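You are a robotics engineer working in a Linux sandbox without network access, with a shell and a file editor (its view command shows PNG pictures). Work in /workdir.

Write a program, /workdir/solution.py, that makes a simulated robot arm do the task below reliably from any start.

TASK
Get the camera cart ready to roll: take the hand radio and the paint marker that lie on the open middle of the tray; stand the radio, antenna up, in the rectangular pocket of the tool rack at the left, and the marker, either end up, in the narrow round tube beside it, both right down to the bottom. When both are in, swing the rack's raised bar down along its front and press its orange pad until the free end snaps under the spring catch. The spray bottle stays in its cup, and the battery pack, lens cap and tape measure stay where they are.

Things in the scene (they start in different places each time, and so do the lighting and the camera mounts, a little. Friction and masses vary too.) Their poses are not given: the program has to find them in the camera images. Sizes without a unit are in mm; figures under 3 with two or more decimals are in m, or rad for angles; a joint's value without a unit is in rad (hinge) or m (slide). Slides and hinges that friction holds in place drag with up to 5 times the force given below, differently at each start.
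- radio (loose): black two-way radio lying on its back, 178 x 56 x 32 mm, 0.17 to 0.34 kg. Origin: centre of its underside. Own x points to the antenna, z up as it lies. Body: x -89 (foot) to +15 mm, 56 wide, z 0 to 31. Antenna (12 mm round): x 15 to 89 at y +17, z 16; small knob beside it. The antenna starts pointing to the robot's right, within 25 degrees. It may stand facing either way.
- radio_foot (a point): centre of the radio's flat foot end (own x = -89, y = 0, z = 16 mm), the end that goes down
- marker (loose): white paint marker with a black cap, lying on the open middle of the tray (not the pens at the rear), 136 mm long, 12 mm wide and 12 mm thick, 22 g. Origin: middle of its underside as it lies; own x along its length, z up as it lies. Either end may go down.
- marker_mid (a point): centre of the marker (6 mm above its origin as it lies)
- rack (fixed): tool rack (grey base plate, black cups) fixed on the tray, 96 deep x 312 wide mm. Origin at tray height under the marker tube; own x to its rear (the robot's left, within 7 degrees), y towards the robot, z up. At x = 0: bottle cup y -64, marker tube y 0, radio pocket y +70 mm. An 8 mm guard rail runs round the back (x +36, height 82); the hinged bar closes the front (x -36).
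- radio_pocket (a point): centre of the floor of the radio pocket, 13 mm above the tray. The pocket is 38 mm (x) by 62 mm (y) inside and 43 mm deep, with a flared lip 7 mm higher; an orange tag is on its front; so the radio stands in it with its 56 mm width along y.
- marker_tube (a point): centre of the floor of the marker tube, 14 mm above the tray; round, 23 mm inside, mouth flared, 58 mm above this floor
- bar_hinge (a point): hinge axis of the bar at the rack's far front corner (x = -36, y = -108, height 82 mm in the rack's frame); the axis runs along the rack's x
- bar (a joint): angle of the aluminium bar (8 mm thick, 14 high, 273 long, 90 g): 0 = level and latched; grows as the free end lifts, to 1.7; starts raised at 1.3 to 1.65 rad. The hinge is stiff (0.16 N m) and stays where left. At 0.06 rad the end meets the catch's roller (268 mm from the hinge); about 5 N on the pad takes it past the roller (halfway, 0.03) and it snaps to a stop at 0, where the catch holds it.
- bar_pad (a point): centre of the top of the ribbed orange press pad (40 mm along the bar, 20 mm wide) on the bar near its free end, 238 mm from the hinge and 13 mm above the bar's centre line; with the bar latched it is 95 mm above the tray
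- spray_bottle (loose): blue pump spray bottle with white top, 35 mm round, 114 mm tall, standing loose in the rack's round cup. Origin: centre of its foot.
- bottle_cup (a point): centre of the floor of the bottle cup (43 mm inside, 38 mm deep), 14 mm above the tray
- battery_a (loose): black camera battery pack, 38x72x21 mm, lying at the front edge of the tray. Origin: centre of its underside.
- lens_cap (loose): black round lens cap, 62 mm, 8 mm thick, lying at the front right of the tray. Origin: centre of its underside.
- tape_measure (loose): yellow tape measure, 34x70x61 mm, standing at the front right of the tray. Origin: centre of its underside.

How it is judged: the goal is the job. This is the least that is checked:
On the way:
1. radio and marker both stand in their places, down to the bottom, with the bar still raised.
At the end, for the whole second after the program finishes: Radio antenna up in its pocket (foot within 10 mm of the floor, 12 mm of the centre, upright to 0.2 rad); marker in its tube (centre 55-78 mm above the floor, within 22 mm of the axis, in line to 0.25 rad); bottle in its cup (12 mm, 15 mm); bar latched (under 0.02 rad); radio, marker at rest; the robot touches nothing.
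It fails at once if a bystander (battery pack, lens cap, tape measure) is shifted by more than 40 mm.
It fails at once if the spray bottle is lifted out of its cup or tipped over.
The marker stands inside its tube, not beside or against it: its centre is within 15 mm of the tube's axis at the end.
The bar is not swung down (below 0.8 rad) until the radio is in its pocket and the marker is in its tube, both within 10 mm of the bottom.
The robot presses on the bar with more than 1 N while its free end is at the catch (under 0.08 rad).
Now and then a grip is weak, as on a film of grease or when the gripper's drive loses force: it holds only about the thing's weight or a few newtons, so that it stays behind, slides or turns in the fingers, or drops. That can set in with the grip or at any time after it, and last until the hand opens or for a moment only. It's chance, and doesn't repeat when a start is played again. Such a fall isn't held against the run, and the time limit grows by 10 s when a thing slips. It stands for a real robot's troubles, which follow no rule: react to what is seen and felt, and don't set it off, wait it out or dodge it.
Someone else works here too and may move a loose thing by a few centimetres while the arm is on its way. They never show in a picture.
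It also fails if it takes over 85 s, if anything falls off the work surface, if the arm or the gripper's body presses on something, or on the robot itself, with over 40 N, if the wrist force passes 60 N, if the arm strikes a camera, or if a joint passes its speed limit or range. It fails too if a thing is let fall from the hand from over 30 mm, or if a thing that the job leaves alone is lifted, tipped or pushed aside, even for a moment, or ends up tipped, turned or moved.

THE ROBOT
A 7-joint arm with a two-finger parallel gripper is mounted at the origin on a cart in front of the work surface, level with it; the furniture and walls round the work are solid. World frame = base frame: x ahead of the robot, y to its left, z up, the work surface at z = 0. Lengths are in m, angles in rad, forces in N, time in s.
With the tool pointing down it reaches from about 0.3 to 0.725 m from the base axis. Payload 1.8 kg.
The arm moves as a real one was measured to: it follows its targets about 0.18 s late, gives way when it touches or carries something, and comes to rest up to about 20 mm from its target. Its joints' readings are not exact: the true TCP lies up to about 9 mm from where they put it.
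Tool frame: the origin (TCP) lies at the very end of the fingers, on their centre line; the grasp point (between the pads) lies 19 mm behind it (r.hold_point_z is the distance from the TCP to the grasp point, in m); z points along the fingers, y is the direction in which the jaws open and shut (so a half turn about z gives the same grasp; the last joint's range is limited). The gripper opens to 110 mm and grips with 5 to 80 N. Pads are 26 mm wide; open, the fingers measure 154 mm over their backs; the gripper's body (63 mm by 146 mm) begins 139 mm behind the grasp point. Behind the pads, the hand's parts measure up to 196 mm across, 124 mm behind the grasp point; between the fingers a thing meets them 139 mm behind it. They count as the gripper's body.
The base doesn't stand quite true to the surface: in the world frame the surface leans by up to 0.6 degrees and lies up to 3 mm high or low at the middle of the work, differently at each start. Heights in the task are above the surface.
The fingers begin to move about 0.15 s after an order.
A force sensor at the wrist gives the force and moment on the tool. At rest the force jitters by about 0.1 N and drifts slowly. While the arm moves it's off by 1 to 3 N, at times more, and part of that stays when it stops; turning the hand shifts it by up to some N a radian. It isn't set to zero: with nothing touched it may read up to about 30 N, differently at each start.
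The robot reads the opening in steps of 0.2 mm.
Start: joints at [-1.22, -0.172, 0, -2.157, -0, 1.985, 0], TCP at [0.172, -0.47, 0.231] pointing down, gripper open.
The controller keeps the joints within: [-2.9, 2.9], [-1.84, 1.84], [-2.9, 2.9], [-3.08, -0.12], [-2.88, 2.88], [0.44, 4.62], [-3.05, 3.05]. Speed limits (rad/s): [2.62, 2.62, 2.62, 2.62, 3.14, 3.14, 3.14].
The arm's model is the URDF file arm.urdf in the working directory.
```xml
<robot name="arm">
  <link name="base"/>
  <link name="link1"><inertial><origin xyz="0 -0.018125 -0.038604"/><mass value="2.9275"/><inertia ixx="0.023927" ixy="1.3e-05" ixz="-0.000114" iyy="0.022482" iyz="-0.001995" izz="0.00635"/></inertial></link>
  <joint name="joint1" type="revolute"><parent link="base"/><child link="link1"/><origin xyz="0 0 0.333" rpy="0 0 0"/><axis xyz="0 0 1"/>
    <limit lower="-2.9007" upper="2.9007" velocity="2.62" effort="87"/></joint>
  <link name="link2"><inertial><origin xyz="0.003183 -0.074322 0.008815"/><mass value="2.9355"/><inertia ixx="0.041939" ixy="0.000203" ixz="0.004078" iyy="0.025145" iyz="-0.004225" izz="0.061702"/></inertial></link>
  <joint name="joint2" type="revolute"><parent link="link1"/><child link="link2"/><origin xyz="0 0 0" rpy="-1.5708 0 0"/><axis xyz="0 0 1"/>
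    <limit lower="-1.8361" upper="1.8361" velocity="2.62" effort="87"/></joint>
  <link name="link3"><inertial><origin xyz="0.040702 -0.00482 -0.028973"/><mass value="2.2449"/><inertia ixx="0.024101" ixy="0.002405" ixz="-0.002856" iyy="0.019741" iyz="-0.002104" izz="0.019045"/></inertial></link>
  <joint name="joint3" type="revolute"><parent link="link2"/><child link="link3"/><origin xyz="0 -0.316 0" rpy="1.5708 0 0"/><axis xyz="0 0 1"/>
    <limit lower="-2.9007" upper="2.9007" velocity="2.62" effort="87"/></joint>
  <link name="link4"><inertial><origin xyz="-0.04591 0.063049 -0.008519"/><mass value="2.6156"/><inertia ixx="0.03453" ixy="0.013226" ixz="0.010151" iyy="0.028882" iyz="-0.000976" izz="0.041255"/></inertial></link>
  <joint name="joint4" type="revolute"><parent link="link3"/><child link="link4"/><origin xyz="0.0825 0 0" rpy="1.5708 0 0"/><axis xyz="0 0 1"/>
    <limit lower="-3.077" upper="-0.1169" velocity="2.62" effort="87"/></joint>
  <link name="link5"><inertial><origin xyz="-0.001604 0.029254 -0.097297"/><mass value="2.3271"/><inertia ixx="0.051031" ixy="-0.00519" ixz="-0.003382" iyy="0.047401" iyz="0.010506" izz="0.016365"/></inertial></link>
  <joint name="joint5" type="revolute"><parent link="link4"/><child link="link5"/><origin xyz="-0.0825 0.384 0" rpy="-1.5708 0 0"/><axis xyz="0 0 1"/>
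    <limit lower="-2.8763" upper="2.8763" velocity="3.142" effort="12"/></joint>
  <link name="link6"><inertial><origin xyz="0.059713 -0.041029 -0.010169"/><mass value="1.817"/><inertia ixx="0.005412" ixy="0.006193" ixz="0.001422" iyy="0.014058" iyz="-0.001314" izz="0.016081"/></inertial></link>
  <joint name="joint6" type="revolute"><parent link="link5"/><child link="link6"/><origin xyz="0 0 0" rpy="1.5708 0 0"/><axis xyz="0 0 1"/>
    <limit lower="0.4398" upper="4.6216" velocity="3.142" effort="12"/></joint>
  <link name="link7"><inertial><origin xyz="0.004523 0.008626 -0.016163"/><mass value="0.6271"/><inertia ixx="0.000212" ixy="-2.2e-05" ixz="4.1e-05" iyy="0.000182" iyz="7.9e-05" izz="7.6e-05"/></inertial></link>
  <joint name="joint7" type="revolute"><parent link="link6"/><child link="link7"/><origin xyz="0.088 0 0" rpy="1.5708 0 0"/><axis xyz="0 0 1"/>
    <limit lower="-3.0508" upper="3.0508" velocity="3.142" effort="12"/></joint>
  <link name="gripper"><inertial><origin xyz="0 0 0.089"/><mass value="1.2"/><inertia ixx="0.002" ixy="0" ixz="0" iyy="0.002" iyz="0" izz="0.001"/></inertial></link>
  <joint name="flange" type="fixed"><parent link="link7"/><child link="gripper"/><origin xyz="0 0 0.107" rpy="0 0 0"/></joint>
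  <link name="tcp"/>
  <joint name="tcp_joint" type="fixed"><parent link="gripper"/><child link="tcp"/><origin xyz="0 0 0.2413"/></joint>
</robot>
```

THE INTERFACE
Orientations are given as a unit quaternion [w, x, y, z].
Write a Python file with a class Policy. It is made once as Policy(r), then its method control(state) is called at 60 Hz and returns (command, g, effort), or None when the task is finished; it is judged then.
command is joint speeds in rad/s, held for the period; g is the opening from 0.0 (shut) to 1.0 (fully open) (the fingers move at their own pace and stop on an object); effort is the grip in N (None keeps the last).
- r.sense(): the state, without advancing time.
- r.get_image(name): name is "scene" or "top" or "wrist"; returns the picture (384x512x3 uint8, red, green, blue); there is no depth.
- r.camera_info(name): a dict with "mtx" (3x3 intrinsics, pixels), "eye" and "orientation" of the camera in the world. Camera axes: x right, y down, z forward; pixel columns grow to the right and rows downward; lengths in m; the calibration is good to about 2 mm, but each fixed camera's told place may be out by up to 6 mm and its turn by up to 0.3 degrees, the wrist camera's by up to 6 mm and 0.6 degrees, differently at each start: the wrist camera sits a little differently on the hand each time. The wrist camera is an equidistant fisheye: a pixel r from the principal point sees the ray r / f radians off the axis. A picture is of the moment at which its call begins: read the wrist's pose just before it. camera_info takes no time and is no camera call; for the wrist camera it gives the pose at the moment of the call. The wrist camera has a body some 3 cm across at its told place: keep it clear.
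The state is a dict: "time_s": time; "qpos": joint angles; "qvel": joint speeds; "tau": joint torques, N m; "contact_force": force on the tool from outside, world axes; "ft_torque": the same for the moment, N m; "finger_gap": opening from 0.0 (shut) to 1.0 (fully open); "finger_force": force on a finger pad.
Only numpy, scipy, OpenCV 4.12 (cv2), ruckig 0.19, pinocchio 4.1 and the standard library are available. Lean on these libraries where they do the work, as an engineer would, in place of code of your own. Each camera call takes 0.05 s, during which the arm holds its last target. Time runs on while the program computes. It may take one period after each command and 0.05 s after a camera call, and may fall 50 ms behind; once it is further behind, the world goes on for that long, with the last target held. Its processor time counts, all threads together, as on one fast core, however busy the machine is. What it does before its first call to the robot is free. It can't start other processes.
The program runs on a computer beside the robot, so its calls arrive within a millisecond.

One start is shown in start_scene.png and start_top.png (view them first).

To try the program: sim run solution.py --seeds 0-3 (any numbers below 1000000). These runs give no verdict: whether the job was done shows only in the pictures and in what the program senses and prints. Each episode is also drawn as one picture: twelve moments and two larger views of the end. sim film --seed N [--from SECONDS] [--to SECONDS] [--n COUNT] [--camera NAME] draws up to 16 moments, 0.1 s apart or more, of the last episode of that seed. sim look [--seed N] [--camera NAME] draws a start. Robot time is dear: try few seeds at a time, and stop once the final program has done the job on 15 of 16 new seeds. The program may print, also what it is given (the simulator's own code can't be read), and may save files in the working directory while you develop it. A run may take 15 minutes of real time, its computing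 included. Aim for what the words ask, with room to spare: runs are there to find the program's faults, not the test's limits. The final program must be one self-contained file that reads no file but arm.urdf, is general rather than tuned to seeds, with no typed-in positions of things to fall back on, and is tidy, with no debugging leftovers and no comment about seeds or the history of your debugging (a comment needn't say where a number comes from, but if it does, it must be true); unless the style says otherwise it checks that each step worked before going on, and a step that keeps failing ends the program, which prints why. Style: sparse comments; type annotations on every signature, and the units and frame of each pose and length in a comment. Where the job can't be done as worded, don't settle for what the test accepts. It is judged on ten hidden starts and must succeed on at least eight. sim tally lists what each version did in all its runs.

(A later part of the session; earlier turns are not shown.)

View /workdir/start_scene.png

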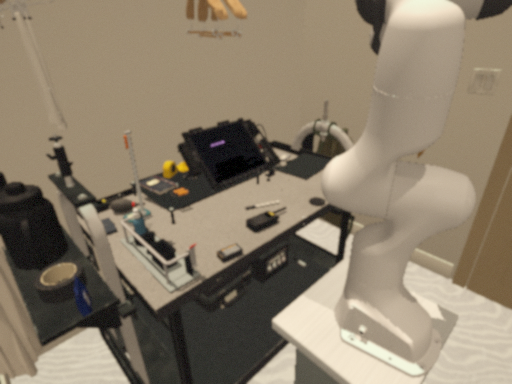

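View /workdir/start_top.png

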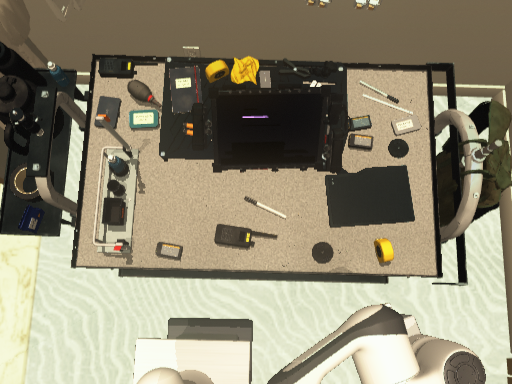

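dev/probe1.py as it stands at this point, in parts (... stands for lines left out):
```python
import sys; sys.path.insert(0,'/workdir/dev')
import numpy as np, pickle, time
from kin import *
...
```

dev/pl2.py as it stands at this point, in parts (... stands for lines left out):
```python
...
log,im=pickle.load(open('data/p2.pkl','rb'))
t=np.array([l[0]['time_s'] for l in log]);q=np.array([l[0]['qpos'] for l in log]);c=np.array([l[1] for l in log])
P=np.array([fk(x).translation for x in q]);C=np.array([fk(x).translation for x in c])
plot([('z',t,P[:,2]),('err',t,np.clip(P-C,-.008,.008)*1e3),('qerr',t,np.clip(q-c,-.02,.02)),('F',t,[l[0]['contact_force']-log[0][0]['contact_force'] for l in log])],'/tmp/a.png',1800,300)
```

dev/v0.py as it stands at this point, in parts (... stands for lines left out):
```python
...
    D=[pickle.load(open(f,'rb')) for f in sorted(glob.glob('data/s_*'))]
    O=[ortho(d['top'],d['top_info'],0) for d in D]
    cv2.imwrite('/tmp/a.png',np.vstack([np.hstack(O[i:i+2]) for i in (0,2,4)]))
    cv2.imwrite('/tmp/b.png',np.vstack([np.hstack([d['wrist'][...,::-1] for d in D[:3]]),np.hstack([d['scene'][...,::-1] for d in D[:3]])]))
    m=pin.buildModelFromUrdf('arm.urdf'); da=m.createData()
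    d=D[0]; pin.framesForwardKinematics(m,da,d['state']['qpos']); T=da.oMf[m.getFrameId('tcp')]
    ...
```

```bash
cd /workdir; cat > solution.py <<'E'
"""Stand the radio and the marker in the tool rack, then swing its bar down and latch it.

A lying thing is gripped with the hand tilted, so that a half turn of the wrist stands it up.
Poses come from fitting outline models to the pictures: roughly in the top camera, finely in the
wrist camera, which is first calibrated on the fingertips.

Lengths are in m, angles in rad, forces in N and poses in the world frame unless noted otherwise.
"""
from __future__ import annotations

from collections import deque
from collections.abc import Generator, Iterator, Sequence
from itertools import product
from typing import Any, NamedTuple

import cv2
import numpy as np
import pinocchio as pin
import ruckig
from scipy.interpolate import CubicSpline
from scipy.optimize import least_squares
from scipy.spatial.transform import Rotation

Array = np.ndarray
Pose = pin.SE3
Command = tuple[Array, float, float]
Steps = Generator[Command, None, Any]

MM = 1e-3
DT = 1 / 60  # s
UP = np.array([0.0, 0.0, 1.0])


class StepFailed(Exception):
    """A step did not work; it may be tried again."""


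class Blocked(StepFailed):
    """The hand met something unexpected."""


# ---------------------------------------------------------------- geometry

def turn(axes: str, *angles: float) -> Array:
    return Rotation.from_euler(axes, np.squeeze(angles)).as_matrix()


def pose(position: Sequence[float] = (0, 0, 0), rotation: Array = np.eye(3)) -> Pose:
    return Pose(np.array(rotation, float), np.array(position, float))


def raised(frame: Pose, height: float) -> Pose:
    return pose(height * UP) * frame


def apply(frame: Pose, points: Array) -> Array:
    return points @ frame.rotation.T + frame.translation


def aim(heading: float, tilt: float, camera_on_top: bool) -> Array:
    """Rotation of a tool tilted from straight down towards a heading, its jaws level."""
    return turn('ZYZ', heading, np.pi - tilt, np.pi * camera_on_top)


def yaw_of(frame: Pose) -> float:
    return float(np.arctan2(frame.rotation[1, 0], frame.rotation[0, 0]))


def box(x: Sequence[float], y: Sequence[float], z: Sequence[float]) -> Array:
    """Corners (m) of the box that spans the given ranges (mm)."""
    return np.array(list(product(x, y, z))) * MM


def rod(axis: int, centre: Sequence[float], *rings: Sequence[float]) -> Array:
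    """Points (m) on rings round an axis; centre and each ring's (place, radius) are in mm."""
    angles = np.linspace(0, 2 * np.pi, 16, endpoint=False)
    circle = np.c_[np.cos(angles), np.sin(angles)]
    return np.vstack([np.insert(circle * radius + centre, axis, at, axis=1) for at, radius in rings]) * MM


# ---------------------------------------------------------------- models

class Part(NamedTuple):
    """Convex piece of a model. It looks dark, light or warm (red to yellow); plain ones only hide others."""
    look: str
    points: Array  # m, model frame


Model = Sequence[Part]


def placed(model: Model, frame: Pose) -> Model:
    return [Part(part.look, apply(frame, part.points)) for part in model]


def plain(model: Model) -> Model:
    return [Part('plain', part.points) for part in model]


class Side(NamedTuple):
    """A way to take hold of a thing."""
    frame: Pose  # thing frame; origin at the end that goes down, x along it, y across the jaws, z to the hand
    width: float  # m, between the jaws
    heading: float  # rad from the rack's x, where the tool points as it stands the thing in


class Thing(NamedTuple):
    """Thing frame: origin at the centre of the foot end, x along it, z out of its face."""
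    name: str
    model: Model
    length: float  # m, of the part that can be gripped
    rests: Sequence[Pose]  # poses it can rest in, tray frame
    sides: Sequence[Side]
    grip_at: float  # m, from the foot to the TCP
    play: float  # m, extra opening of the jaws round it
    effort: float  # N
    seat: Array  # m, rack frame: centre of the floor it stands on
    depth: float  # m, from that floor up to the lip


RADIO = Thing(
    name='radio',
    model=(Part('dark', np.vstack([box((0, 104), (-22.5, 22.5), (-11.5, 11.5)),
                                   box((5, 99), (-27.6, 27.6), (-11.5, 11.5)),
                                   box((5, 99), (-22.5, 22.5), (-15.5, 15.5))])),
           Part('dark', rod(0, (17, 0.5), (104, 6), (178, 4.4))),
           Part('dark', rod(0, (-14, 0.5), (104, 6.5), (116, 6.5))),
           Part('warm', box((90.4, 100), (-13, 13), (16.5,)))),
    length=0.104,
    rests=(pose((0, 0, 0.0155)), pose((0, 0, 0.0155), turn('x', np.pi)),
           pose((0, 0, 0.028), turn('x', np.pi / 2)), pose((0, 0, 0.028), turn('x', -np.pi / 2)),
           pose(rotation=turn('y', -np.pi / 2))),
    sides=[Side(pose(rotation=turn('x', k * np.pi / 2)), (0.056, 0.031)[k % 2], (0, -np.pi / 2)[k % 2])
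           for k in range(4)],
    grip_at=0.070, play=0.014, effort=60.0, seat=np.array([0, 0.070, 0.013]), depth=0.050)
MARKER = Thing(
    name='marker',
    model=(Part('dark', rod(0, (0, 0), (0, 5.5), (38, 6))), Part('light', rod(0, (0, 0), (38, 5.4), (136, 5.4)))),
    length=0.136,
    rests=(pose((0, 0, 0.006)),),
    sides=(Side(pose(), 0.012, 0.0), Side(pose((0.136, 0, 0), turn('z', np.pi)), 0.012, 0.0)),
    grip_at=0.090, play=0.020, effort=40.0, seat=np.array([0, 0, 0.014]), depth=0.058)

# Rack frame: origin on the tray under the tube, x to the rack's rear, y towards the robot.
RACK = (Part('dark', box((-21.8, 21.8), (36, 104), (10.5, 56))),
        Part('dark', np.vstack([box((-21.8, 21.8), (36, 104), (56,)), box((-25.5, 25.5), (32.5, 107.5), (62.6,))])),
        Part('dark', rod(2, (0, 0), (10.5, 18.6), (13, 18.6))),
        Part('dark', rod(2, (0, 0), (14, 14), (66, 14))),
        Part('dark', rod(2, (0, 0), (64.5, 14), (72.4, 17.8))),
        Part('dark', rod(2, (0, -64), (10.5, 24), (53, 24))),
        Part('plain', rod(2, (0, -64), (52, 20), (128, 18))),
        Part('warm', box((-22.2,), (54.4, 85.6), (23, 38))),
        Part('warm', np.vstack([box((-45.5, -27.5), (172,), (101,)), box((-45.5, -27.5), (184,), (114,))])))
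HINGE = pose((-0.036, -0.108, 0.082))  # rack frame; the bar turns about its x and lies along its y when latched
PAD = (Part('warm', box((-10, 10), (218, 258), (7, 13))),)  # bar frame
PAD_TOP = np.array([0, 0.238, 0.013])  # m, bar frame

# Centre (m) and half extent (m) of the regions searched in the top picture.
TRAY_REGION = np.array([0.50, -0.10, 0]), np.array([0.13, 0.24])
RACK_REGION = np.array([0.57, 0.22, 0]), np.array([0.08, 0.08])
OVERHANG = 0.615, 0.100  # m, x and z of the monitor's front edge, from which it leans back at 45 degrees

FULL_GAP = 0.110  # m
PAD_HALF = 0.013  # m
CLEAR_OF_LIP = 0.020  # m


def fingers(gap: float, length: float = 70.0) -> Model:
    """The two wedges in the tool frame, for a gap in m, back to a length in mm."""
    inner, share = gap / 2 / MM + 0.3, length / 70
    return [Part('warm', np.vstack([box((-13, 13), (k * inner, k * (inner + 2.6)), (0,)),
                                    box((-13, 13), (k * (inner + 0.4), k * (inner + 2.6 + 29.6 * share)), (-length,))]))
            for k in (-1, 1)]


def hand_hull(gap: float) -> Array:
    """Outermost points (m, tool frame) of fingers and body, for a gap in m."""
    half = gap / 2 / MM
    return np.vstack([box((-thick, thick), (-wide, wide), (-back,)) for back, thick, wide in (
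        (0, 13, half + 3), (70, 13, half + 33), (100, 13, half + 43), (143, 18, half + 43),
        (158, 32, 73), (240, 32, 73))])


# ---------------------------------------------------------------- vision

class View:
    """A picture and the pose of its camera."""

    def __init__(self, image: Array, mtx: Array, camera: Pose, fisheye: bool) -> None:
        self.mtx, self.camera, self.fisheye = mtx, camera, fisheye
        red, _, blue = cv2.split(cv2.GaussianBlur(image.astype(np.float32), (0, 0), 0.6))
        self.shade = blue
        self.warmth = red - 1.4 * blue
        self.hidden = np.zeros(blue.shape, np.float32)

    def local(self, points: Array) -> Array:
        return (points - self.camera.translation) @ self.camera.rotation

    def pixels(self, points: Array) -> Array:
        local = self.local(points)
        if self.fisheye:
            off_axis = np.hypot(local[..., :1], local[..., 1:2]) + 1e-12
            flat = local[..., :2] * np.arctan2(off_axis, local[..., 2:]) / off_axis
        else:
            flat = local[..., :2] / local[..., 2:]
        return flat * self.mtx[0, 0] + self.mtx[:2, 2]

    def outline(self, points: Array) -> Array:
        """Indices of the points that make up their convex outline."""
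        local = self.local(points)
        flat = local[:, :2] / np.maximum(local[:, 2:], 0.02)
        return cv2.convexHull((flat * 1000).astype(np.float32), returnPoints=False)[:, 0]

    def cover(self, points: Array, margin: int) -> Array:
        """Mask of a convex shape, grown by a margin in pixels."""
        corners = points[self.outline(points)]
        rim = np.linspace(corners, np.roll(corners, -1, 0), 4, endpoint=False, axis=1).reshape(-1, 3)
        polygon = [np.round(self.pixels(rim)).astype(np.int32)]
        mask = np.zeros(self.shade.shape, np.uint8)
        cv2.fillPoly(mask, polygon, 1)
        return cv2.polylines(mask, polygon, True, 1, 2 * margin - 1)

    def hide(self, model: Model, margin: int = 4) -> None:
        for part in model:
            self.hidden = np.maximum(self.hidden, self.cover(part.points, margin))


def sample(plane: Array, pixels: Array, outside: float = 0.0) -> Array:
    return cv2.remap(plane, pixels.astype(np.float32), None, cv2.INTER_LINEAR,
                     borderMode=cv2.BORDER_CONSTANT, borderValue=outside)


def edge_offsets(view: View, look: str, pixel: Array, normal: Array, reach: float) -> Array:
    """Distance (pixels) along each outward normal to an edge of this look, NaN where there is none."""
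    steps = np.arange(-reach - 2.5, reach + 3, 0.5)
    profile = sample(view.warmth if look == 'warm' else view.shade, pixel[:, None] + normal[:, None] * steps[:, None])
    slope = (profile[:, 4:-2] - profile[:, 2:-4]) * (1 if look == 'dark' else -1)
    before, middle, after = slope[:, :-2], slope[:, 1:-1], slope[:, 2:]
    inner, outer, steps = profile[:, 1:-7], profile[:, 7:-1], steps[4:-4]
    if look == 'dark':  # weighted to prefer the thing's own edge to its shadow's
        merit = middle / np.maximum(inner, 20) ** 2 * (outer > 1.3 * inner + 4)
    elif look == 'light':
        merit = middle * inner * (inner > 1.12 * outer + 2)
    else:
        merit = middle * (inner > np.maximum(outer, 0) + 15)
    merit = merit * (middle > before) * (middle >= after) * np.exp(-0.7 * (steps / reach) ** 2)
    best = np.arange(len(merit)), merit.argmax(1)
    bend = np.minimum((before + after - 2 * middle)[best], -1e-6)
    return np.where(merit[best] > 0, steps[best[1]] + 0.25 * (before - after)[best] / bend, np.nan)


def find_edges(view: View, model: Model, frame: Pose, reach: float) -> Array:
    """One row per visible outline point: point (m, model frame), edge pixel (NaN if none), normal."""
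    world = [part.points for part in placed(model, frame)]
    covers = [view.cover(points, 1) for points in world]
    ranges = [np.linalg.norm(view.local(points.mean(0))) for points in world]
    rows = [np.zeros((0, 7))]
    for k, part in enumerate(model):
        ring = view.outline(world[k])
        ring = np.append(ring, ring[0])
        along = np.r_[0, np.cumsum(np.linalg.norm(np.diff(view.pixels(world[k][ring]), axis=0), axis=1))]
        at = np.interp(np.arange(1.0, along[-1], 2.5), along, np.arange(len(ring)))
        if part.look == 'plain' or not len(at):
            continue
        start, end = part.points[ring[at.astype(int)]], part.points[ring[at.astype(int) + 1]]
        points = start + (end - start) * (at[:, None] % 1)
        pixel = view.pixels(apply(frame, points))
        tangent = view.pixels(apply(frame, points + 0.01 * (end - start))) - pixel
        normal = tangent[:, ::-1] * [1, -1] / np.linalg.norm(tangent, axis=1, keepdims=True)
        blocked = view.hidden + sum(
            covers[j] for j, other in enumerate(model)
            if j != k and 'warm' not in (part.look, other.look)
            and (other.look in (part.look, 'plain') or ranges[j] < ranges[k]))
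        seen = sample(blocked, (pixel + 1.5 * normal)[None], 1.0)[0] < 0.1
        edge = pixel + normal * edge_offsets(view, part.look, pixel, normal, reach)[:, None]
        rows.append(np.c_[points, edge, normal][seen])
    return np.vstack(rows)


def fit(view: View, model: Model, guess: Pose, slack: Sequence[float], reaches: Sequence[float] = (6, 3, 2),
        pivot: Pose = pose()) -> tuple[Pose, float]:
    """Refine a pose; also gives the share of the visible outline that then lies on an edge.

    slack is the expected error along (m) and about (rad) the axes of pivot (model frame); 0 fixes one.
    """
    scale = np.diag(slack)[:, np.array(slack) > 0]
    origin, back = guess * pivot, pivot.inverse()

    def frame(x: Array) -> Pose:
        step = scale @ x
        return origin * Pose(pin.exp3(step[3:]), step[:3]) * back

    def misses(x: Array, edges: Array) -> Array:
        return ((view.pixels(apply(frame(x), edges[:, :3])) - edges[:, 3:5]) * edges[:, 5:]).sum(1)

    x = np.zeros(scale.shape[1])
    for reach in reaches:
        edges = find_edges(view, model, frame(x), reach)
        found = edges[~np.isnan(edges[:, 3])]
        x = least_squares(lambda x: np.r_[misses(x, found), x], x, loss='cauchy', f_scale=reach / 3, max_nfev=8).x
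    return frame(x), float((np.abs(misses(x, found)) < 1.2).sum() / max(len(edges), 20))


def search(view: View, model: Model, guesses: Sequence[Pose], span: Array, cell: float) -> list[tuple[float, Pose]]:
    """Slide each guess over the tray by up to span (m, x and y); gives (correlation, pose), best first."""
    eye, height, border = view.camera.translation, 0.02, 4 * cell
    model = [part for part in model if part.look != 'warm']
    shapes = [[(eye + (part.points - eye) * (height - eye[2]) / (part.points[:, 2:] - eye[2]))[:, :2]
               for part in placed(model, guess)] for guess in guesses]
    extent = np.vstack([np.vstack(shape) for shape in shapes])
    low, high = extent.min(0) - border - span, extent.max(0) + border + span
    x, y = np.meshgrid(np.arange(low[0], high[0], cell), np.arange(low[1], high[1], cell))
    pixels = view.pixels(np.dstack([x, y, np.full(x.shape, height)]))
    plan = np.log(sample(view.shade, pixels) + 10)
    seen = sample(view.hidden, pixels, 1.0) < 0.1
    if not seen.any():
        return []
    plan = np.where(seen, plan - np.percentile(plan[seen], 65), 0).clip(-1.0, 0.6).astype(np.float32)
    matches = []
    for guess, shape in zip(guesses, shapes):
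        corner = np.vstack(shape).min(0) - border
        tone = np.zeros(((np.vstack(shape).max(0) + border - corner) / cell).astype(int)[::-1], np.float32)
        ignored = np.zeros_like(tone)
        for part, flat in zip(model, shape):
            rim = cv2.convexHull(np.round((flat - corner) / cell * 16).astype(np.int32))
            cv2.fillConvexPoly(ignored if part.look == 'plain' else tone, rim,
                               0.45 if part.look == 'light' else -1, shift=4)
        mask = cv2.dilate(np.float32(tone != 0), np.ones((7, 7))) * (ignored == 0)
        weight, area = (tone - tone[mask > 0].mean()) * mask, mask.sum()
        spread = (cv2.matchTemplate(plan ** 2, mask, cv2.TM_CCORR)
                  - cv2.matchTemplate(plan, mask, cv2.TM_CCORR) ** 2 / area)
        score = cv2.matchTemplate(plan, weight / np.linalg.norm(weight), cv2.TM_CCORR) / np.sqrt(spread + 0.02 * area)
        _, best, _, at = cv2.minMaxLoc(score)
        matches.append((best, pose(np.r_[low + np.array(at) * cell - corner, 0]) * guess))
    return sorted(matches, key=lambda match: -match[0])


def facing(view: View, model: Model, frame: Pose) -> Model:
    """A thing's model without the warm marks that face away from the camera."""
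    eye = apply(frame.inverse(), view.camera.translation)
    return [part for part in model if part.look != 'warm' or eye[1:] @ part.points.mean(0)[1:] > 6e-4]


def locate(view: View, thing: Thing, guesses: Sequence[Pose], span: Array, tries: int) -> tuple[Pose, float]:
    """Pose of a thing at rest on the tray, and how well it fits (0 to 1)."""
    best = guesses[0], 0.0
    for score, guess in search(view, thing.model, guesses, span, 0.0025 if view.fisheye else 0.003)[:tries]:
        level = pose((thing.length / 2, 0, 0), guess.rotation.T)
        frame, support = fit(view, facing(view, thing.model, guess), guess,
                             (0.01, 0.01, 0.005 * view.fisheye, 0, 0, 0.1), (6, 3, 2) if view.fisheye else (3, 2), level)
        best = max(best, (frame, support * score), key=lambda result: result[1])
    return best


# ---------------------------------------------------------------- arm

class Arm:
    """Kinematics, and tracking that makes up for the servo's lag, softness and friction."""

    LOW = np.array([-2.9, -1.84, -2.9, -3.08, -2.88, 0.44, -3.05]) + 0.1
    HIGH = np.array([2.9, 1.84, 2.9, -0.12, 2.88, 4.62, 3.05]) - 0.1
    SPEED = np.array([1.2, 1.2, 1.2, 1.2, 1.6, 1.6, 2.0])  # rad/s
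    MOBILITY = np.array([1, 1, 0.2, 1, 1, 1, 1])
    # The servo behaves as springs and dampers at the joints and at the flange, behind a delay.
    JOINT_SPRING, FLANGE_SPRING = np.diag([40, 30, 50, 25, 35, 25, 10]), np.repeat([400, 15], 3)
    JOINT_DAMPER, FLANGE_DAMPER = np.diag([4, 6, 5, 5, 3, 2, 1]), np.repeat([37, 2], 3)
    FRICTION = np.array([0.68, 0.85, 0.68, 0.68, 0.8, 0.54, 0.28])  # N m
    DELAY = 6  # periods

    def __init__(self, state: dict) -> None:
        self.model = pin.buildModelFromUrdf('arm.urdf')
        self.data = self.model.createData()
        self.tcp, self.flange = self.model.getFrameId('tcp'), self.model.getFrameId('gripper')
        self.state = state
        self.target = state['qpos'].copy()
        self.bias = np.zeros(7)  # N m
        self.forces = deque([state['contact_force']], 8)
        self.opening, self.effort = FULL_GAP, 20.0
        self.halt()

    def fk(self, q: Array) -> Pose:
        pin.framesForwardKinematics(self.model, self.data, q)
        return self.data.oMf[self.tcp].copy()

    def jacobian(self, q: Array, frame: int) -> Array:
        return pin.computeFrameJacobian(self.model, self.data, q, frame, pin.LOCAL_WORLD_ALIGNED)

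    def ik(self, goal: Pose, q: Array) -> Array:
        for _ in range(60):
            tool = self.fk(q)
            error = np.r_[goal.translation - tool.translation, pin.log3(goal.rotation @ tool.rotation.T)]
            if np.abs(error).max() < 1e-6:
                return q
            jacobian = self.jacobian(q, self.tcp)
            weighted = jacobian * self.MOBILITY
            step = weighted.T @ np.linalg.solve(weighted @ jacobian.T + 1e-5 * np.eye(6), error)
            q = np.clip(q + step * min(1, 0.3 / np.abs(step).max()), self.LOW, self.HIGH)
        raise StepFailed(f'{goal.translation.round(3)} is out of reach')

    def posture(self, goal: Pose) -> Array:
        """Elbow-up joint angles for a tool pose."""
        wrist = goal.translation - 0.35 * goal.rotation[:, 2]
        q = np.array([np.arctan2(wrist[1], wrist[0]), 0.2, 0, -2.1, 0, 2.3, 0])
        q[6] = yaw_of(self.fk(q).inverse() * goal)
        return self.ik(goal, np.clip(q, self.LOW, self.HIGH))

    @property
    def tool(self) -> Pose:
        return self.fk(self.state['qpos'])

    @property
    def planned(self) -> Pose:
        return self.fk(self.trail[-1])

    @property
    def gap(self) -> float:
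        return self.state['finger_gap'] * FULL_GAP

    def force(self, periods: int = 3) -> Array:
        return np.mean(list(self.forces)[-periods:], axis=0)

    def update(self, state: dict) -> None:
        self.state = state
        self.forces.append(state['contact_force'])

    def halt(self) -> None:
        """Make the measured joint angles the plan."""
        self.trail = deque([self.state['qpos']] * (self.DELAY + 1), self.DELAY + 1)

    def step(self, q: Array, touching: bool = False) -> Steps:
        trail = self.trail
        trail.append(q)
        speed = (q - trail[-2]) / DT
        acceleration = np.clip((q - 2 * trail[-2] + trail[-3]) / DT ** 2, -8, 8)
        error = trail[0] - self.state['qpos']
        speed_error = (trail[1] - trail[0]) / DT - self.state['qvel']
        jacobian = self.jacobian(q, self.flange)
        spring = self.JOINT_SPRING + jacobian.T * self.FLANGE_SPRING @ jacobian
        damper = self.JOINT_DAMPER + jacobian.T * self.FLANGE_DAMPER @ jacobian
        if not touching:
            self.bias = np.clip(self.bias + 2 * DT * np.clip(spring @ error, -0.8, 0.8), -3, 3)
        torque = (damper @ speed + (pin.crba(self.model, self.data, q) + 0.1 * np.eye(7)) @ acceleration
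                  + self.bias + self.FRICTION * np.tanh(speed / 0.004 + error / 0.001))
        target = q + 0.6 * error + 0.02 * speed_error + np.linalg.solve(spring, torque)
        target = np.clip(target, self.LOW - 0.08, self.HIGH + 0.08)
        command = np.clip((target - self.target) / DT, -self.SPEED - 0.6, self.SPEED + 0.6)
        self.target = self.target + command * DT
        yield command, self.opening / FULL_GAP, self.effort

    def wait(self, seconds: float) -> Steps:
        for _ in range(round(seconds / DT)):
            yield from self.step(self.trail[-1])

    def settle(self) -> Steps:
        yield from self.wait(0.15)
        for _ in range(20):
            if np.abs(self.state['qvel']).max() < 0.015:
                return
            yield from self.wait(DT)

    def follow(self, knots: Sequence[Array], speed: float, force_limit: float = 18.0) -> Steps:
        """Run through joint angles at a TCP speed (m/s), stopping on an unexpected force."""
        shares = np.linspace(0, 1, len(knots))
        path = CubicSpline(shares, knots)
        stride = np.linalg.norm(np.diff([self.fk(q).translation for q in knots], axis=0), axis=1).max()
        rate = 1 / max((np.abs(path(shares, 1)) / self.SPEED).max(), stride / shares[1] / speed, 0.02)
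        wish, timing = ruckig.InputParameter(1), ruckig.Trajectory(1)
        wish.current_position, wish.target_position = [0.0], [1.0]
        wish.max_velocity, wish.max_acceleration, wish.max_jerk = [rate], [2.8 * rate], [14 * rate]
        ruckig.Ruckig(1).calculate(wish, timing)
        free = self.force(8)
        for time in np.arange(DT, timing.duration + DT, DT):
            yield from self.step(path(timing.at_time(min(time, timing.duration))[0][0]))
            if np.linalg.norm(self.force() - free) > force_limit:
                self.halt()
                yield from self.wait(0.3)
                raise Blocked('the hand ran into something')

    def move(self, goal: Pose, speed: float = 0.35) -> Steps:
        """Take the TCP in a straight line to a pose."""
        start, origin = self.trail[-1], self.planned
        near = np.linalg.norm(pin.log3(origin.rotation.T @ goal.rotation)) < 0.3
        end = self.ik(goal, start) if near else self.posture(goal)
        line = np.linspace(origin.translation, goal.translation, 9)
        yield from self.follow([self.ik(pose(point, self.fk(q).rotation), q)
                                for point, q in zip(line, np.linspace(start, end, 9))], speed)

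    def lower(self, drop: float, force_limit: float, slow: float = 0.015, give: float = 0.0) -> Steps:
        """Go down by drop (m), creeping over the last slow (m); True if a force stopped it.

        give (m/s per N) lets the hand yield to sideways forces.
        """
        start, free = self.planned, self.force(8)
        shift, speed = np.zeros(3), 0.0
        while drop + shift[2] > 1e-4:
            felt = self.force() - free
            if felt[2] > force_limit or np.linalg.norm(felt) > force_limit + 15:
                self.halt()
                return True
            left = drop + shift[2]
            wanted = min(0.06, 0.016 + 3 * max(left - slow, 0)) if felt[2] < 3 else 0.012
            speed += np.clip(wanted - speed, -0.5 * DT, 0.3 * DT)
            shift[2] -= min(speed * DT, left)
            shift[:2] += np.clip(give * (felt[:2] - np.clip(felt[:2], -1.5, 1.5)), -0.015, 0.015) * DT
            yield from self.step(self.ik(pose(shift) * start, self.trail[-1]), np.linalg.norm(felt) > 3)
        yield from self.wait(0.12)
        return bool((self.force() - free)[2] > force_limit)

    def jaws(self, opening: float, effort: float) -> Steps:
        """Move the fingers to an opening (m) and wait until they stop."""
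        self.opening, self.effort = opening, effort
        yield from self.wait(0.25)
        for _ in range(10):
            before = self.gap
            yield from self.wait(0.1)
            if abs(self.gap - before) < 0.3 * MM:
                return


# ---------------------------------------------------------------- the job

class Grasp(NamedTuple):
    side: Side
    tool: Pose
    opening: float  # m
    upright: bool  # whether the thing can be stood in the rack from this grasp


class Policy:
    def __init__(self, r: Any) -> None:
        cv2.setNumThreads(1)
        self.r = r
        self.arm = Arm(r.sense())
        self.mount = pose()  # wrist camera, tool frame
        self.rack = pose()
        self.lying: dict[str, Pose] = {}  # where the things not yet stowed were last seen
        self.steps = self.run()

    def control(self, state: dict) -> Command | None:
        self.arm.update(state)
        return next(self.steps, None)

    def run(self) -> Steps:
        try:
            self.calibrate()
            self.find_rack()
            queue, failures = [RADIO, MARKER], 0
            while queue:
                try:
                    if (yield from self.stow(queue[0])):
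                        del self.lying[queue.pop(0).name]
                    continue
                except StepFailed as problem:
                    print(f'{queue[0].name}: {problem}')
                    failures += 1
                    if failures > 5:
                        raise StepFailed(f'the {queue[0].name} could not be stowed') from problem
                    if isinstance(problem, Blocked):
                        queue.reverse()
                yield from self.stand_back()
                self.lying.clear()
            yield from self.close_bar()
            print('done')
        except StepFailed as problem:
            print(f'giving up: {problem}')
        yield from self.arm.wait(0.3)

    # ---- seeing

    def picture(self, name: str) -> View:
        info = self.r.camera_info(name)
        camera = pose(info['eye'], Rotation.from_quat(info['orientation'], scalar_first=True).as_matrix())
        return View(self.r.get_image(name), info['mtx'], camera, name == 'wrist')

    def look(self) -> Generator[Command, None, tuple[View, Pose]]:
        """A wrist picture at rest with the hand masked out, and the tool pose it was taken at."""
        yield from self.arm.settle()
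        tool = self.arm.fk(self.r.sense()['qpos'])
        view = self.picture('wrist')
        view.camera = tool * self.mount
        view.hide(placed(fingers(self.arm.gap, 125), tool))
        view.hidden[305:] = 1
        return view, tool

    def calibrate(self) -> None:
        """Find how the wrist camera sits on the hand from the outline of the open fingers."""
        view = self.picture('wrist')
        view.camera = told = self.arm.tool.inverse() * view.camera
        model = fingers(self.arm.gap)
        columns = view.pixels(np.vstack([part.points for part in model]))[:, 0].astype(int)
        view.hidden[:] = 1
        view.hidden[:268, max(columns.min(), 0) + 18:columns.max() - 18] = 0
        seen, support = fit(view, model, pose(), [0.002] * 3 + [0.002] * 3, (16, 8, 3, 2), told)
        if support < 0.6:
            raise StepFailed('the fingertips are not seen in the wrist camera')
        self.mount = seen.inverse() * told

    def find_rack(self) -> None:
        view = self.picture('top')
        centre, span = RACK_REGION
        guesses = [pose(centre, turn('z', yaw)) for yaw in np.radians(np.arange(82, 99, 4))]
        self.rack, support = fit(view, RACK, search(view, RACK, guesses, span, 0.003)[0][1],
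                                 (0.01, 0.01, 0, 0, 0, 0.1), (3, 2))
        if support < 0.5:
            raise StepFailed('the rack is not seen')

    def refine_rack(self, view: View) -> None:
        """Place the rack where the arm, in its present posture, finds it."""
        guesses = [self.rack] + [guess for _, guess in search(view, RACK, [self.rack], np.full(2, 0.02), 0.002)]
        rack, support = max((fit(view, RACK, guess, (0.01, 0.01, 0.006, 0.005, 0.003, 0.03), (9, 5, 3, 2))
                             for guess in guesses), key=lambda result: result[1])
        if support < 0.5:
            raise StepFailed('the rack is not seen from the wrist')
        self.rack = rack

    def survey(self, thing: Thing) -> Pose:
        view = self.picture('top')
        centre, span = TRAY_REGION
        best = pose(), 0.0
        for rest in thing.rests:
            middle = pose(np.r_[-apply(rest, np.array([thing.length / 2, 0, 0]))[:2], 0]) * rest
            guesses = [pose(centre, turn('z', yaw)) * middle for yaw in np.radians(np.arange(0, 360, 7.5))]
            best = max(best, locate(view, thing, guesses, span, 5), key=lambda result: result[1])
            if best[1] > 0.66:
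                break
        if best[1] < 0.4:
            raise StepFailed(f'the {thing.name} is not seen on the tray')
        return best[0]

    def track(self, view: View, thing: Thing, last: Pose) -> Pose:
        """A resting thing's pose in a wrist picture, near where it was last seen."""
        middle = pose(apply(last, np.array([thing.length / 2, 0, 0])))
        guesses = [middle * pose(rotation=turn('z', yaw)) * middle.inverse() * last
                   for yaw in np.radians(np.arange(-30, 31, 5))]
        frame, quality = locate(view, thing, guesses, np.full(2, 0.06), 2)
        if quality < 0.35:
            raise StepFailed('it is not where it was seen')
        return frame

    # ---- picking

    def clearance(self, tool: Pose, opening: float) -> float:
        """Room (m) between the hand and the monitor or the rack."""
        hull = apply(tool, hand_hull(opening))
        monitor = OVERHANG[0] + np.maximum(hull[:, 2] - OVERHANG[1], 0) - hull[:, 0]
        rack = np.maximum(-0.05 - apply(self.rack.inverse(), hull)[:, 0], hull[:, 2] - 0.36)
        return float(min(monitor.min(), rack.min()))

    def grasps(self, thing: Thing, frame: Pose) -> Iterator[Grasp]:
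        """Ways to grip a resting thing, best first; the last ones only serve to lay it down better."""
        sides = sorted(thing.sides, key=lambda side: (frame * side.frame).rotation[1] @ [1, 0, 1])
        for tilts in (np.radians([45, 35, 25]), [0.0]):
            for skew, tilt, side in product(np.radians([0, 6, -6, 12, -12, 18, -18, 24, -24]), tilts, sides):
                held = frame * side.frame
                standing = held.rotation[2, 0] > 0.9
                if not (held.rotation[2, 2] > 0.9 or standing and tilt):
                    continue
                # Closing jaws that are a little askew turns the thing in line with them.
                opening = side.width / np.cos(skew) + thing.play + 0.04 * abs(np.sin(skew))
                tool = held * pose((thing.grip_at if tilt else thing.length / 2, 0, -0.002), aim(np.pi, tilt, True))
                tool = pose(tool.translation, turn('z', skew) @ tool.rotation)
                for flip in ((0,) if tilt else (0, np.pi)):
                    yield Grasp(side, tool * pose(rotation=turn('z', flip)), opening, bool(tilt))

    def plan_grasp(self, thing: Thing, frame: Pose) -> Grasp:
        for room in (0.008, 0.0, -0.008):
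            for grasp in self.grasps(thing, frame):
                if self.clearance(grasp.tool, grasp.opening) > room:
                    try:
                        self.arm.ik(raised(grasp.tool, 0.09), self.arm.posture(grasp.tool))
                        return grasp
                    except StepFailed:
                        continue
        raise StepFailed('it lies where the hand cannot take it')

    def approach(self, thing: Thing) -> Generator[Command, None, tuple[Grasp, Pose]]:
        """Hover over the thing until a fresh picture agrees with the plan."""
        arm = self.arm
        frame = self.lying[thing.name]
        grasp = self.plan_grasp(thing, frame)
        hover = 0.045 + 0.07 * (frame.rotation[2, 0] > 0.9)
        arm.opening = min(grasp.opening + 0.02, FULL_GAP)
        yield from arm.move(raised(grasp.tool, hover + 0.04), 0.45)
        for _ in range(5):
            view, tool = yield from self.look()
            frame = self.lying[thing.name] = self.track(view, thing, frame)
            grasp = self.plan_grasp(thing, frame)
            arm.opening = grasp.opening
            error = pin.log6(tool.inverse() * raised(grasp.tool, hover))
            yield from arm.move(raised(grasp.tool, hover), 0.2)
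            if np.linalg.norm(error.linear) < 0.008 and np.linalg.norm(error.angular) < 0.12:
                return grasp, frame * grasp.side.frame
        raise StepFailed('it does not keep still')

    def grip(self, thing: Thing, grasp: Grasp, held: Pose) -> Generator[Command, None, Pose]:
        """Go down and close on the thing; gives its side frame in the tool frame."""
        arm = self.arm
        yield from arm.settle()
        corner = PAD_HALF * abs(grasp.tool.rotation[2, 0])
        thin = grasp.side.width < 0.02
        goal = grasp.tool.translation[2] + corner if thin else grasp.tool.translation[2]
        # The fingertips find the tray by touch for a thing as thin as the marker.
        goal -= 0.012 * thin
        stopped = yield from arm.lower(arm.planned.translation[2] - goal, 3.5, 0.015 if thin else 0.002)
        short = arm.tool.translation[2] - goal - 0.008 * thin
        if stopped and short > 0.007:
            raise Blocked('a finger landed on something')
        if thin and not stopped:
            raise StepFailed('the fingers did not find the tray')
        if stopped:
            tray = arm.tool.translation[2] - corner
            yield from arm.move(raised(arm.planned, 0.0012), 0.05)
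            if thin:
                held = raised(held, tray + grasp.side.width / 2 - held.translation[2])
        yield from arm.jaws(0.0, thing.effort)
        if abs(arm.gap - grasp.side.width) > 0.005:
            raise StepFailed(f'the jaws closed to {arm.gap / MM:.0f} mm')
        view, tool = yield from self.look()
        # The jaws have centred the thing and turned it in line with them.
        hold = tool.inverse() * held
        along = hold.rotation[:, 0] * [1, 0, 1] / np.hypot(*hold.rotation[::2, 0])
        across = np.array([0, np.sign(hold.rotation[1, 1]), 0])
        hold = pose(hold.translation * [1, 0, 1], np.c_[along, across, np.cross(along, across)])
        model = facing(view, placed(thing.model, grasp.side.frame.inverse()), tool * hold)
        frame, support = fit(view, model, tool * hold, (0.005, 0.001, 0.0005, 0, 0, 0.01), (8, 4, 2),
                             pose(hold.inverse().translation))
        if support < 0.4:
            raise StepFailed('it is not seen between the fingers')
        return tool.inverse() * frame

    def measure_hold(self, view: View, tool: Pose, thing: Thing, side: Side, hold: Pose) -> Pose:
        """The held thing's side frame in the tool frame, given where it last was."""
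        if abs(self.arm.gap - side.width) > 0.005:
            raise StepFailed('it slipped out of the fingers')
        model = facing(view, placed(thing.model, side.frame.inverse()), tool * hold)
        pivot = pose(hold.inverse().translation * [1, 0, 0])
        frame, support = fit(view, model, tool * hold, (0.003, 0.001, 0.0005, 0, 0.015, 0.01), (5, 3, 2), pivot)
        if support < 0.75:
            for slide, pitch in product((0, -0.015), (0, 0.25, -0.25)):
                guess = tool * hold * pivot * pose((slide, 0, 0), turn('y', pitch)) * pivot.inverse()
                other, share = fit(view, model, guess, (0.01, 0.001, 0.002, 0, 0.15, 0.01), (14, 7, 3, 2), pivot)
                if share > max(support + 0.1, 0.7):
                    frame, support = other, share
        if support < 0.5:
            raise StepFailed('it has moved in the fingers')
        return tool.inverse() * frame

    # ---- placing

    def stow(self, thing: Thing) -> Generator[Command, None, bool]:
        """Take a thing to its seat; False if it was only laid down in a better way."""
        arm = self.arm
        if thing.name not in self.lying:
            self.lying[thing.name] = self.survey(thing)
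        grasp, held = yield from self.approach(thing)
        try:
            hold = yield from self.grip(thing, grasp, held)
        except StepFailed:
            yield from arm.jaws(grasp.opening, 20.0)
            raise
        picked = arm.planned
        try:
            yield from arm.move(raised(picked, 0.045), 0.15)
            lifted = self.measure_hold(*(yield from self.look()), thing, grasp.side, hold)
            if np.linalg.norm(lifted.translation - hold.translation) > 0.008:
                raise StepFailed('it slipped as it was lifted')
            if not grasp.upright:
                yield from self.lay_out(thing, grasp, lifted)
                return False
            yield from self.insert(thing, grasp.side, lifted)
        except StepFailed:
            yield from self.put_back(thing, grasp, picked)
            raise
        yield from arm.jaws(grasp.side.width + 0.016, 20.0)
        yield from arm.move(arm.planned * pose((0, 0, -0.07)), 0.15)
        yield from arm.move(self.viewpoint())
        yield from self.check_seated(thing, grasp.side)
        return True

    def upright(self, thing: Thing, side: Side, hold: Pose, ahead: float, height: float) -> Pose:
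        """Tool pose that holds the thing upright, its foot ahead (m) of its seat and height (m) above it."""
        return (self.rack * pose(thing.seat + [-ahead, 0, height], turn('ZY', side.heading, -np.pi / 2))
                * hold.inverse())

    def insert(self, thing: Thing, side: Side, hold: Pose) -> Steps:
        arm = self.arm
        above = thing.depth + CLEAR_OF_LIP
        for _ in range(2):
            yield from arm.move(self.upright(thing, side, hold, 0.21, above - 0.015))
            hold = self.measure_hold(*(yield from self.look()), thing, side, hold)
            if hold.inverse().translation[0] < thing.depth + 0.010:
                raise StepFailed('it is gripped too near its foot')
            yield from arm.move(self.upright(thing, side, hold, 0, above + 0.005), 0.25)
            for height in (above - 0.010, above - 0.012):
                view, tool = yield from self.look()
                if abs(arm.gap - side.width) > 0.005:
                    raise StepFailed('it slipped out of the fingers')
                view.hide(placed(thing.model, tool * hold * side.frame.inverse()))
                self.refine_rack(view)
                yield from arm.move(self.upright(thing, side, hold, 0, height), 0.1)
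            yield from arm.settle()
            floor = self.upright(thing, side, hold, 0, 0).translation[2]
            yield from arm.lower(arm.planned.translation[2] - floor + 0.007, 8.0, 0.012, 0.004)
            if arm.tool.translation[2] - floor < thing.depth / 2:
                return
            print(f'{thing.name}: caught on the lip')
            yield from arm.move(raised(arm.planned, 0.025), 0.1)
        raise StepFailed('it does not go in')

    def viewpoint(self) -> Pose:
        """Tool pose in front of the rack from which the wrist camera sees all of it."""
        return self.rack * pose((-0.075, 0.05, 0.215), aim(0, np.radians(50), False))

    def check_seated(self, thing: Thing, side: Side) -> Steps:
        self.arm.opening = FULL_GAP
        yield from self.arm.wait(0.3)
        view, _ = yield from self.look()

    def set_down(self, height: float, opening: float) -> Steps:
        """Lower the held thing, loosely gripped once it touches, to a TCP height (m) and let go."""
        arm = self.arm
        yield from arm.settle()
        if (yield from arm.lower(arm.planned.translation[2] - height, 5.0, 0.005)):
            yield from arm.jaws(0.0, 5.0)
            yield from arm.lower(arm.planned.translation[2] - height, 8.0, 0.005)
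        yield from arm.jaws(opening, 20.0)

    def put_back(self, thing: Thing, grasp: Grasp, picked: Pose) -> Steps:
        """Return whatever is still in the fingers to where it was picked up."""
        arm = self.arm
        if arm.gap < 0.004:
            return
        if np.linalg.norm((arm.planned.translation - picked.translation)[:2]) > 0.02:
            here = arm.planned
            yield from arm.move(raised(here, max(0.17 - here.translation[2], 0)), 0.15)
            yield from arm.move(raised(picked, 0.10))
        yield from self.set_down(picked.translation[2], grasp.opening)

    def lay_out(self, thing: Thing, grasp: Grasp, hold: Pose) -> Steps:
        """Lay the held thing on a free part of the tray, its top to the robot's right."""
        arm = self.arm
        others = [apply(frame, np.array([0.07, 0, 0])) for name, frame in self.lying.items() if name != thing.name]
        spots = [TRAY_REGION[0] + [x, y, 0] for x, y in product((-0.02, -0.06, 0.02), (0, -0.08))]
        spot = max(spots, key=lambda spot: min([0.1] + [np.linalg.norm((spot - other) * [1, 0.4, 0]) for other in others]))
        here = arm.planned
        spin = turn('z', -np.radians(100) - yaw_of(here * hold))
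        yield from arm.move(pose(spot + here.translation * UP, spin @ here.rotation), 0.25)
        laid = raised(arm.planned * hold * grasp.side.frame.inverse(), -0.045)
        yield from self.set_down(here.translation[2] - 0.046, grasp.opening)
        yield from arm.move(raised(arm.planned, 0.08), 0.2)
        self.lying[thing.name] = laid

    def stand_back(self) -> Steps:
        """Clear the top camera's view of the tray."""
        arm = self.arm
        here = arm.planned
        yield from arm.move(raised(here, max(0.2 - here.translation[2], 0)), 0.3)
        yield from arm.move(pose((0.27, -0.42, 0.24), aim(np.pi / 2, 0.2, True)), 0.6)
        yield from arm.settle()

    # ---- the bar

    def over_pad(self, angle: float, ahead: float = 0.0) -> Pose:
        """Tool pose on the pad of the bar at an angle, or ahead (m) of the bar's plane.

        The fingers reach behind the raised bar from the side and come upright as it goes down.
        """
        slant = np.clip((angle - 0.55) / 1.1, 0, 1)
        point = apply(HINGE * pose(rotation=turn('x', angle)), PAD_TOP) + [0.010 * slant - 0.001 - ahead, 0, 0]
        return self.rack * pose(point, aim(-0.25 * slant, 0.8 * slant, False))

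    def sweep(self, start: float, end: float) -> Steps:
        knots = [self.arm.trail[-1]]
        for angle in np.linspace(start, end, 16)[1:]:
            knots.append(self.arm.ik(self.over_pad(angle), knots[-1]))
        yield from self.arm.follow(knots, 0.13, 22.0)

    def bar_angle(self) -> Generator[Command, None, float | None]:
        """The bar's angle, or None if it is not near the catch."""
        arm = self.arm
        arm.opening = FULL_GAP
        yield from arm.move(self.viewpoint())
        view, _ = yield from self.look()
        self.refine_rack(view)
        hinge = self.rack * HINGE
        bar, support = max((fit(view, PAD, hinge * pose(rotation=turn('x', angle)), (0.0005, 0.001, 0, 0.05, 0, 0))
                            for angle in (0.0, 0.05, 0.1, 0.15)), key=lambda result: result[1])
        return float(pin.log3((hinge.inverse() * bar).rotation)[0]) if support > 0.5 else None

    def close_bar(self) -> Steps:
        arm = self.arm
        behind, near = 1.83, 0.2  # rad: past the bar at its highest, and just above the catch
        angle = None
        for force in (16.0, 24.0, 30.0):
            arm.opening, arm.effort = 0.0, 40.0
            try:
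                if angle is None:
                    yield from arm.move(self.over_pad(behind, 0.06))
                    yield from arm.move(self.over_pad(behind), 0.2)
                    yield from self.sweep(behind, near)
                else:
                    yield from arm.move(raised(self.over_pad(near), 0.04))
                    yield from arm.move(self.over_pad(near), 0.15)
                yield from arm.settle()
                yield from arm.lower(near * PAD_TOP[1] + 0.02, force, 0.04)
            except Blocked as problem:
                print(f'bar: {problem}')
            yield from arm.move(arm.planned * pose((0, 0, -0.06)), 0.2)
            angle = yield from self.bar_angle()
            if angle is not None and angle < 0.025:
                return
            print('bar: not latched')
        raise StepFailed('the bar does not latch')
E
cat > dev/dbg.py <<'E'
import sys,os; sys.path.insert(0,'/workdir'); sys.dont_write_bytecode=True
import solution as S, numpy as np, pickle, time, builtins
np.set_printoptions(precision=1,suppress=True,linewidth=200)
class Policy(S.Policy):
    def __init__(s,r):
        s.log=[]; s.fits=[]; s.views=[]; s.t=0; s.txt=[]
        def pr(*a): t=f'[{r.sense()["time_s"]:5.1f}] '+' '.join(map(str,a)); s.txt.append(t); builtins.print(t)
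        S.print=s.pr=pr
        if not hasattr(S,'_fit'): S._fit=S.fit
        def fit(view,model,guess,*a,**k):
            o=S._fit(view,model,guess,*a,**k); s.fits.append((view.k,sys._getframe(1).f_code.co_name,[tuple(p) for p in model],guess.homogeneous,o[0].homogeneous,o[1],view.camera.homogeneous,np.packbits(view.hidden>0))); return o
        S.fit=fit
        super().__init__(r)
    def picture(s,name):
        info=s.r.camera_info(name); st=s.r.sense(); img=s.r.get_image(name)
        cam=S.pose(info['eye'],S.Rotation.from_quat(info['orientation'],scalar_first=True).as_matrix())
        v=S.View(img,info['mtx'],cam,name=='wrist'); v.k=len(s.views); s.views.append(dict(name=name,img=img,info=info,st=st,who=sys._getframe(2).f_code.co_name,rack=s.rack.homogeneous,mount=s.mount.homogeneous)); return v
    def control(s,st):
        c=super().control(st); s.log.append((st,s.arm.trail[0],s.arm.bias))
        if c is None or (st['time_s']>84 and not s.t):
            s.t=1; fn=f'data/r_{abs(s.log[0][0]["contact_force"][0]):.3f}.pkl'; s.pr(fn); pickle.dump((s.log,s.views,s.fits,s.txt),open(fn,'wb'))
        return c
    def refine_rack(s,v):
        a=s.rack; super().refine_rack(v); d=a.inverse()*s.rack; s.pr('rack',d.translation*1e3,np.degrees(S.pin.log3(d.rotation)),round(max(f[5] for f in s.fits[-2:]),2))
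    def measure_hold(s,v,t,th,side,hold):
        n=len(s.fits); h=super().measure_hold(v,t,th,side,hold); d=hold.inverse()*h; s.pr('hold',d.translation*1e3,np.degrees(S.pin.log3(d.rotation)),[round(f[5],2) for f in s.fits[n:]]); return h
    def track(s,v,th,last):
        f=super().track(v,th,last); d=last.inverse()*f; s.pr('track',th.name,d.translation*1e3,np.degrees(S.pin.log3(d.rotation)),[round(f[5],2) for f in s.fits[-2:]]); return f
    def grip(s,th,g,held):
        s.pr('grasp',g.tool.translation*1e3,'z',g.tool.rotation[:,2]*100,'open',round(g.opening*1e3),'room',round(s.clearance(g.tool,g.opening)*1e3))
        h=yield from super().grip(th,g,held); s.pr('grip',h.inverse().translation*1e3,'gap',round(s.arm.gap*1e3,1),round(s.fits[-1][5],2),'dz',round(1e3*(s.arm.tool.translation[2]-g.tool.translation[2]),1)); return h
    def insert(s,th,side,hold):
        yield from super().insert(th,side,hold); s.pr('foot',(S.apply(s.rack.inverse(),(s.arm.tool*hold).translation)-th.seat)*1e3)
    def bar_angle(s):
        a=yield from super().bar_angle(); s.pr('bar',a,[round(f[5],2) for f in s.fits[-4:]]); return a
E
cat > dev/show.py <<'E'
import sys; sys.path[:0]=['/workdir','/workdir/dev']; sys.dont_write_bytecode=True
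import solution as S, numpy as np, pickle, cv2, glob, os
from plot import plot
from vis import sheet
def load(a): return pickle.load(open(glob.glob(f'/workdir/data/r_{a}*')[0],'rb'))
def mkview(v,f):
    V=S.View(v['img'],v['info']['mtx'],S.Pose(f[6]),v['name']=='wrist'); V.hidden=np.unpackbits(f[7]).reshape(384,512).astype('f4'); return V
def render(views,fits,k,z=1.15):
    v=views[k]; o=cv2.resize((255*(v['img'][...,::-1]/255.)**.7).astype('u1'),None,fx=z,fy=z,interpolation=cv2.INTER_CUBIC); G={}
    for f in fits:
        if f[0]==k and (len(f[2]) not in G or f[5]>G[len(f[2])][5]): G[len(f[2])]=f
    for f in G.values():
        V=mkview(v,f); X=S.Pose(f[4]); E=S.find_edges(V,[S.Part(*p) for p in f[2]],X,2)
        for p,e in zip(V.pixels(S.apply(X,E[:,:3])),E): cv2.circle(o,tuple(((p+.5)*z-.5).round().astype(int)),int(z>1.9),(0,255,0) if np.linalg.norm(p-e[3:5])<1.2 else (0,0,255),-1)
    cv2.putText(o,f"{k} {v['st']['time_s']:.1f} {v['who']} {[round(f[5],2) for f in G.values()]}",(2,14),0,.5,(0,255,255)); return o
if __name__=='__main__':
    log,views,fits,txt=load(sys.argv[1]); ks=eval(sys.argv[2]) if len(sys.argv)>2 else range(len(views)); ks=[k for k in ks if k<len(views)]
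    z=1.74 if len(ks)<=6 else 1.16 if len(ks)<=12 else .87
    sheet([render(views,fits,k,z) for k in ks],'/tmp/a.png')
    os.chdir('/workdir'); A=S.Arm(log[0][0]); t=[l[0]['time_s'] for l in log]; P=np.array([A.fk(l[0]['qpos']).translation for l in log]); C=np.array([A.fk(l[1]).translation for l in log])
    plot([('p',t,P),('err',t,np.clip(P-C,-.008,.008)*1e3),('F',t,[l[0]['contact_force']-log[0][0]['contact_force'] for l in log]),('gap',t,[[l[0]['finger_gap']*110,l[0]['finger_force']] for l in log])],'/tmp/b.png',1800,260)
E
sim run dev/dbg.py --seeds 0
```

```text
seed 0: ran (59.8 s, 0.13 s of it while the program computed)
  peaks (forces smoothed over 0.04 s; joint_speed as a share of its limit): {'wrist_N': 4.29, 'joint_speed': 0.63}
  printed:
    [  2.1] track radio [ 5.1 -1.1 -4. ] [0.  0.  0.4] [0.97, 0.98]
    [  3.1] track radio [-0.6 -0.7  1.5] [0.  0.  0.2] [0.95, 0.95]
    [  3.5] grasp [ 550.8 -202.4   11. ] z [ 27.3  65.2 -70.7] open 70 room 16
    [  5.5] grip [71.1  0.8 -3. ] gap 51.9 0.89 dz 0.1
    [  6.5] hold [-1.1 -0.4 -0.9] [0.  0.8 0.1] [0.88]
    [  9.1] hold [-2.1 -0.1 -1.3] [0.  1.6 0.1] [0.74, 0.74, 0.75, 0.74, 0.62, 0.58, 0.53]
    [ 10.7] rack [-3.6 -0.2  3.8] [-0.7 -0.1  0.6] 0.97
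    [ 11.6] rack [ 0.4 -0.  -0.2] [-0.1 -0.1 -0. ] 0.97
    [ 14.1] foot [ 2.1  0.7 -1.4]
    [ 17.1] marker: the marker is not seen on the tray
    [ 21.8] track marker [ -6.5  -3.2 -26. ] [ 0.  -0.  -0.4] [0.94, 0.91]
    [ 22.9] track marker [ 8.1  0.7 19.5] [0.  0.  0.1] [0.98, 0.96]
    [ 23.8] track marker [ 0.2  0.2 -0.5] [ 0.  -0.  -0.1] [0.98, 0.47]
    [ 24.1] grasp [ 438.2 -120.    -2.9] z [ 24.7  66.3 -70.7] open 32 room 143
    [ 25.7] marker: a finger landed on something
    [ 29.9] track marker [ -7.4  -3.5 -27.3] [ 0.  -0.  -0.3] [0.93, 0.93]
    [ 31.1] track marker [ 8.9  0.9 20.7] [0. 0. 0.] [0.95, 0.89]
    [ 31.9] track marker [ 0.1  0.2 -0.6] [ 0.  -0.  -0.1] [0.98, 0.03]
    [ 32.3] grasp [ 438.2 -119.9   -3.3] z [ 24.7  66.3 -70.7] open 32 room 143
    [ 33.8] marker: a finger landed on something
    [ 38.0] track marker [ -7.4  -3.4 -27.3] [ 0.  -0.  -0.4] [0.91, 0.95]
    [ 39.1] track marker [ 9.   0.9 21.2] [0.  0.  0.1] [0.98, 0.88]
    [ 40.0] track marker [ 0.2  0.2 -0.5] [ 0.  -0.  -0.1] [0.98, 0.98]
    [ 40.3] grasp [ 438.1 -120.1   -2.7] z [ 24.7  66.3 -70.7] open 32 room 143
    [ 41.9] marker: a finger landed on something
    [ 46.1] track marker [ -8.1  -3.6 -28.5] [ 0.  -0.  -0.3] [0.92, 0.91]
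    [ 47.2] track marker [ 9.9  0.9 22.5] [0. 0. 0.] [0.98, 0.05]
    [ 48.1] track marker [-0.4  0.2 -1.4] [ 0.  -0.  -0.1] [0.97, 0.98]
    [ 48.4] grasp [ 438.3 -119.7   -3.5] z [ 24.7  66.3 -70.7] open 32 room 143
    [ 50.0] marker: a finger landed on something
    [ 54.3] track marker [ -6.6  -3.3 -26.3] [ 0.  -0.  -0.3] [0.88, 0.89]
    [ 55.4] track marker [ 8.2  0.8 19.7] [ 0. -0. -0.] [0.96, 0.05]
    [ 56.2] track marker [ 0.1  0.2 -0.6] [ 0.  -0.  -0.1] [0.98, 0.0]
    [ 56.6] grasp [ 438.2 -120.    -3.2] z [ 24.7  66.3 -70.7] open 32 room 143
    [ 58.1] marker: a finger landed on something
    [ 58.1] giving up: the marker could not be stowed
    [ 58.5] data/r_6.854.pkl
seed 0 drawn, picture: /workdir/pics/film_29_0.png
1 run
```

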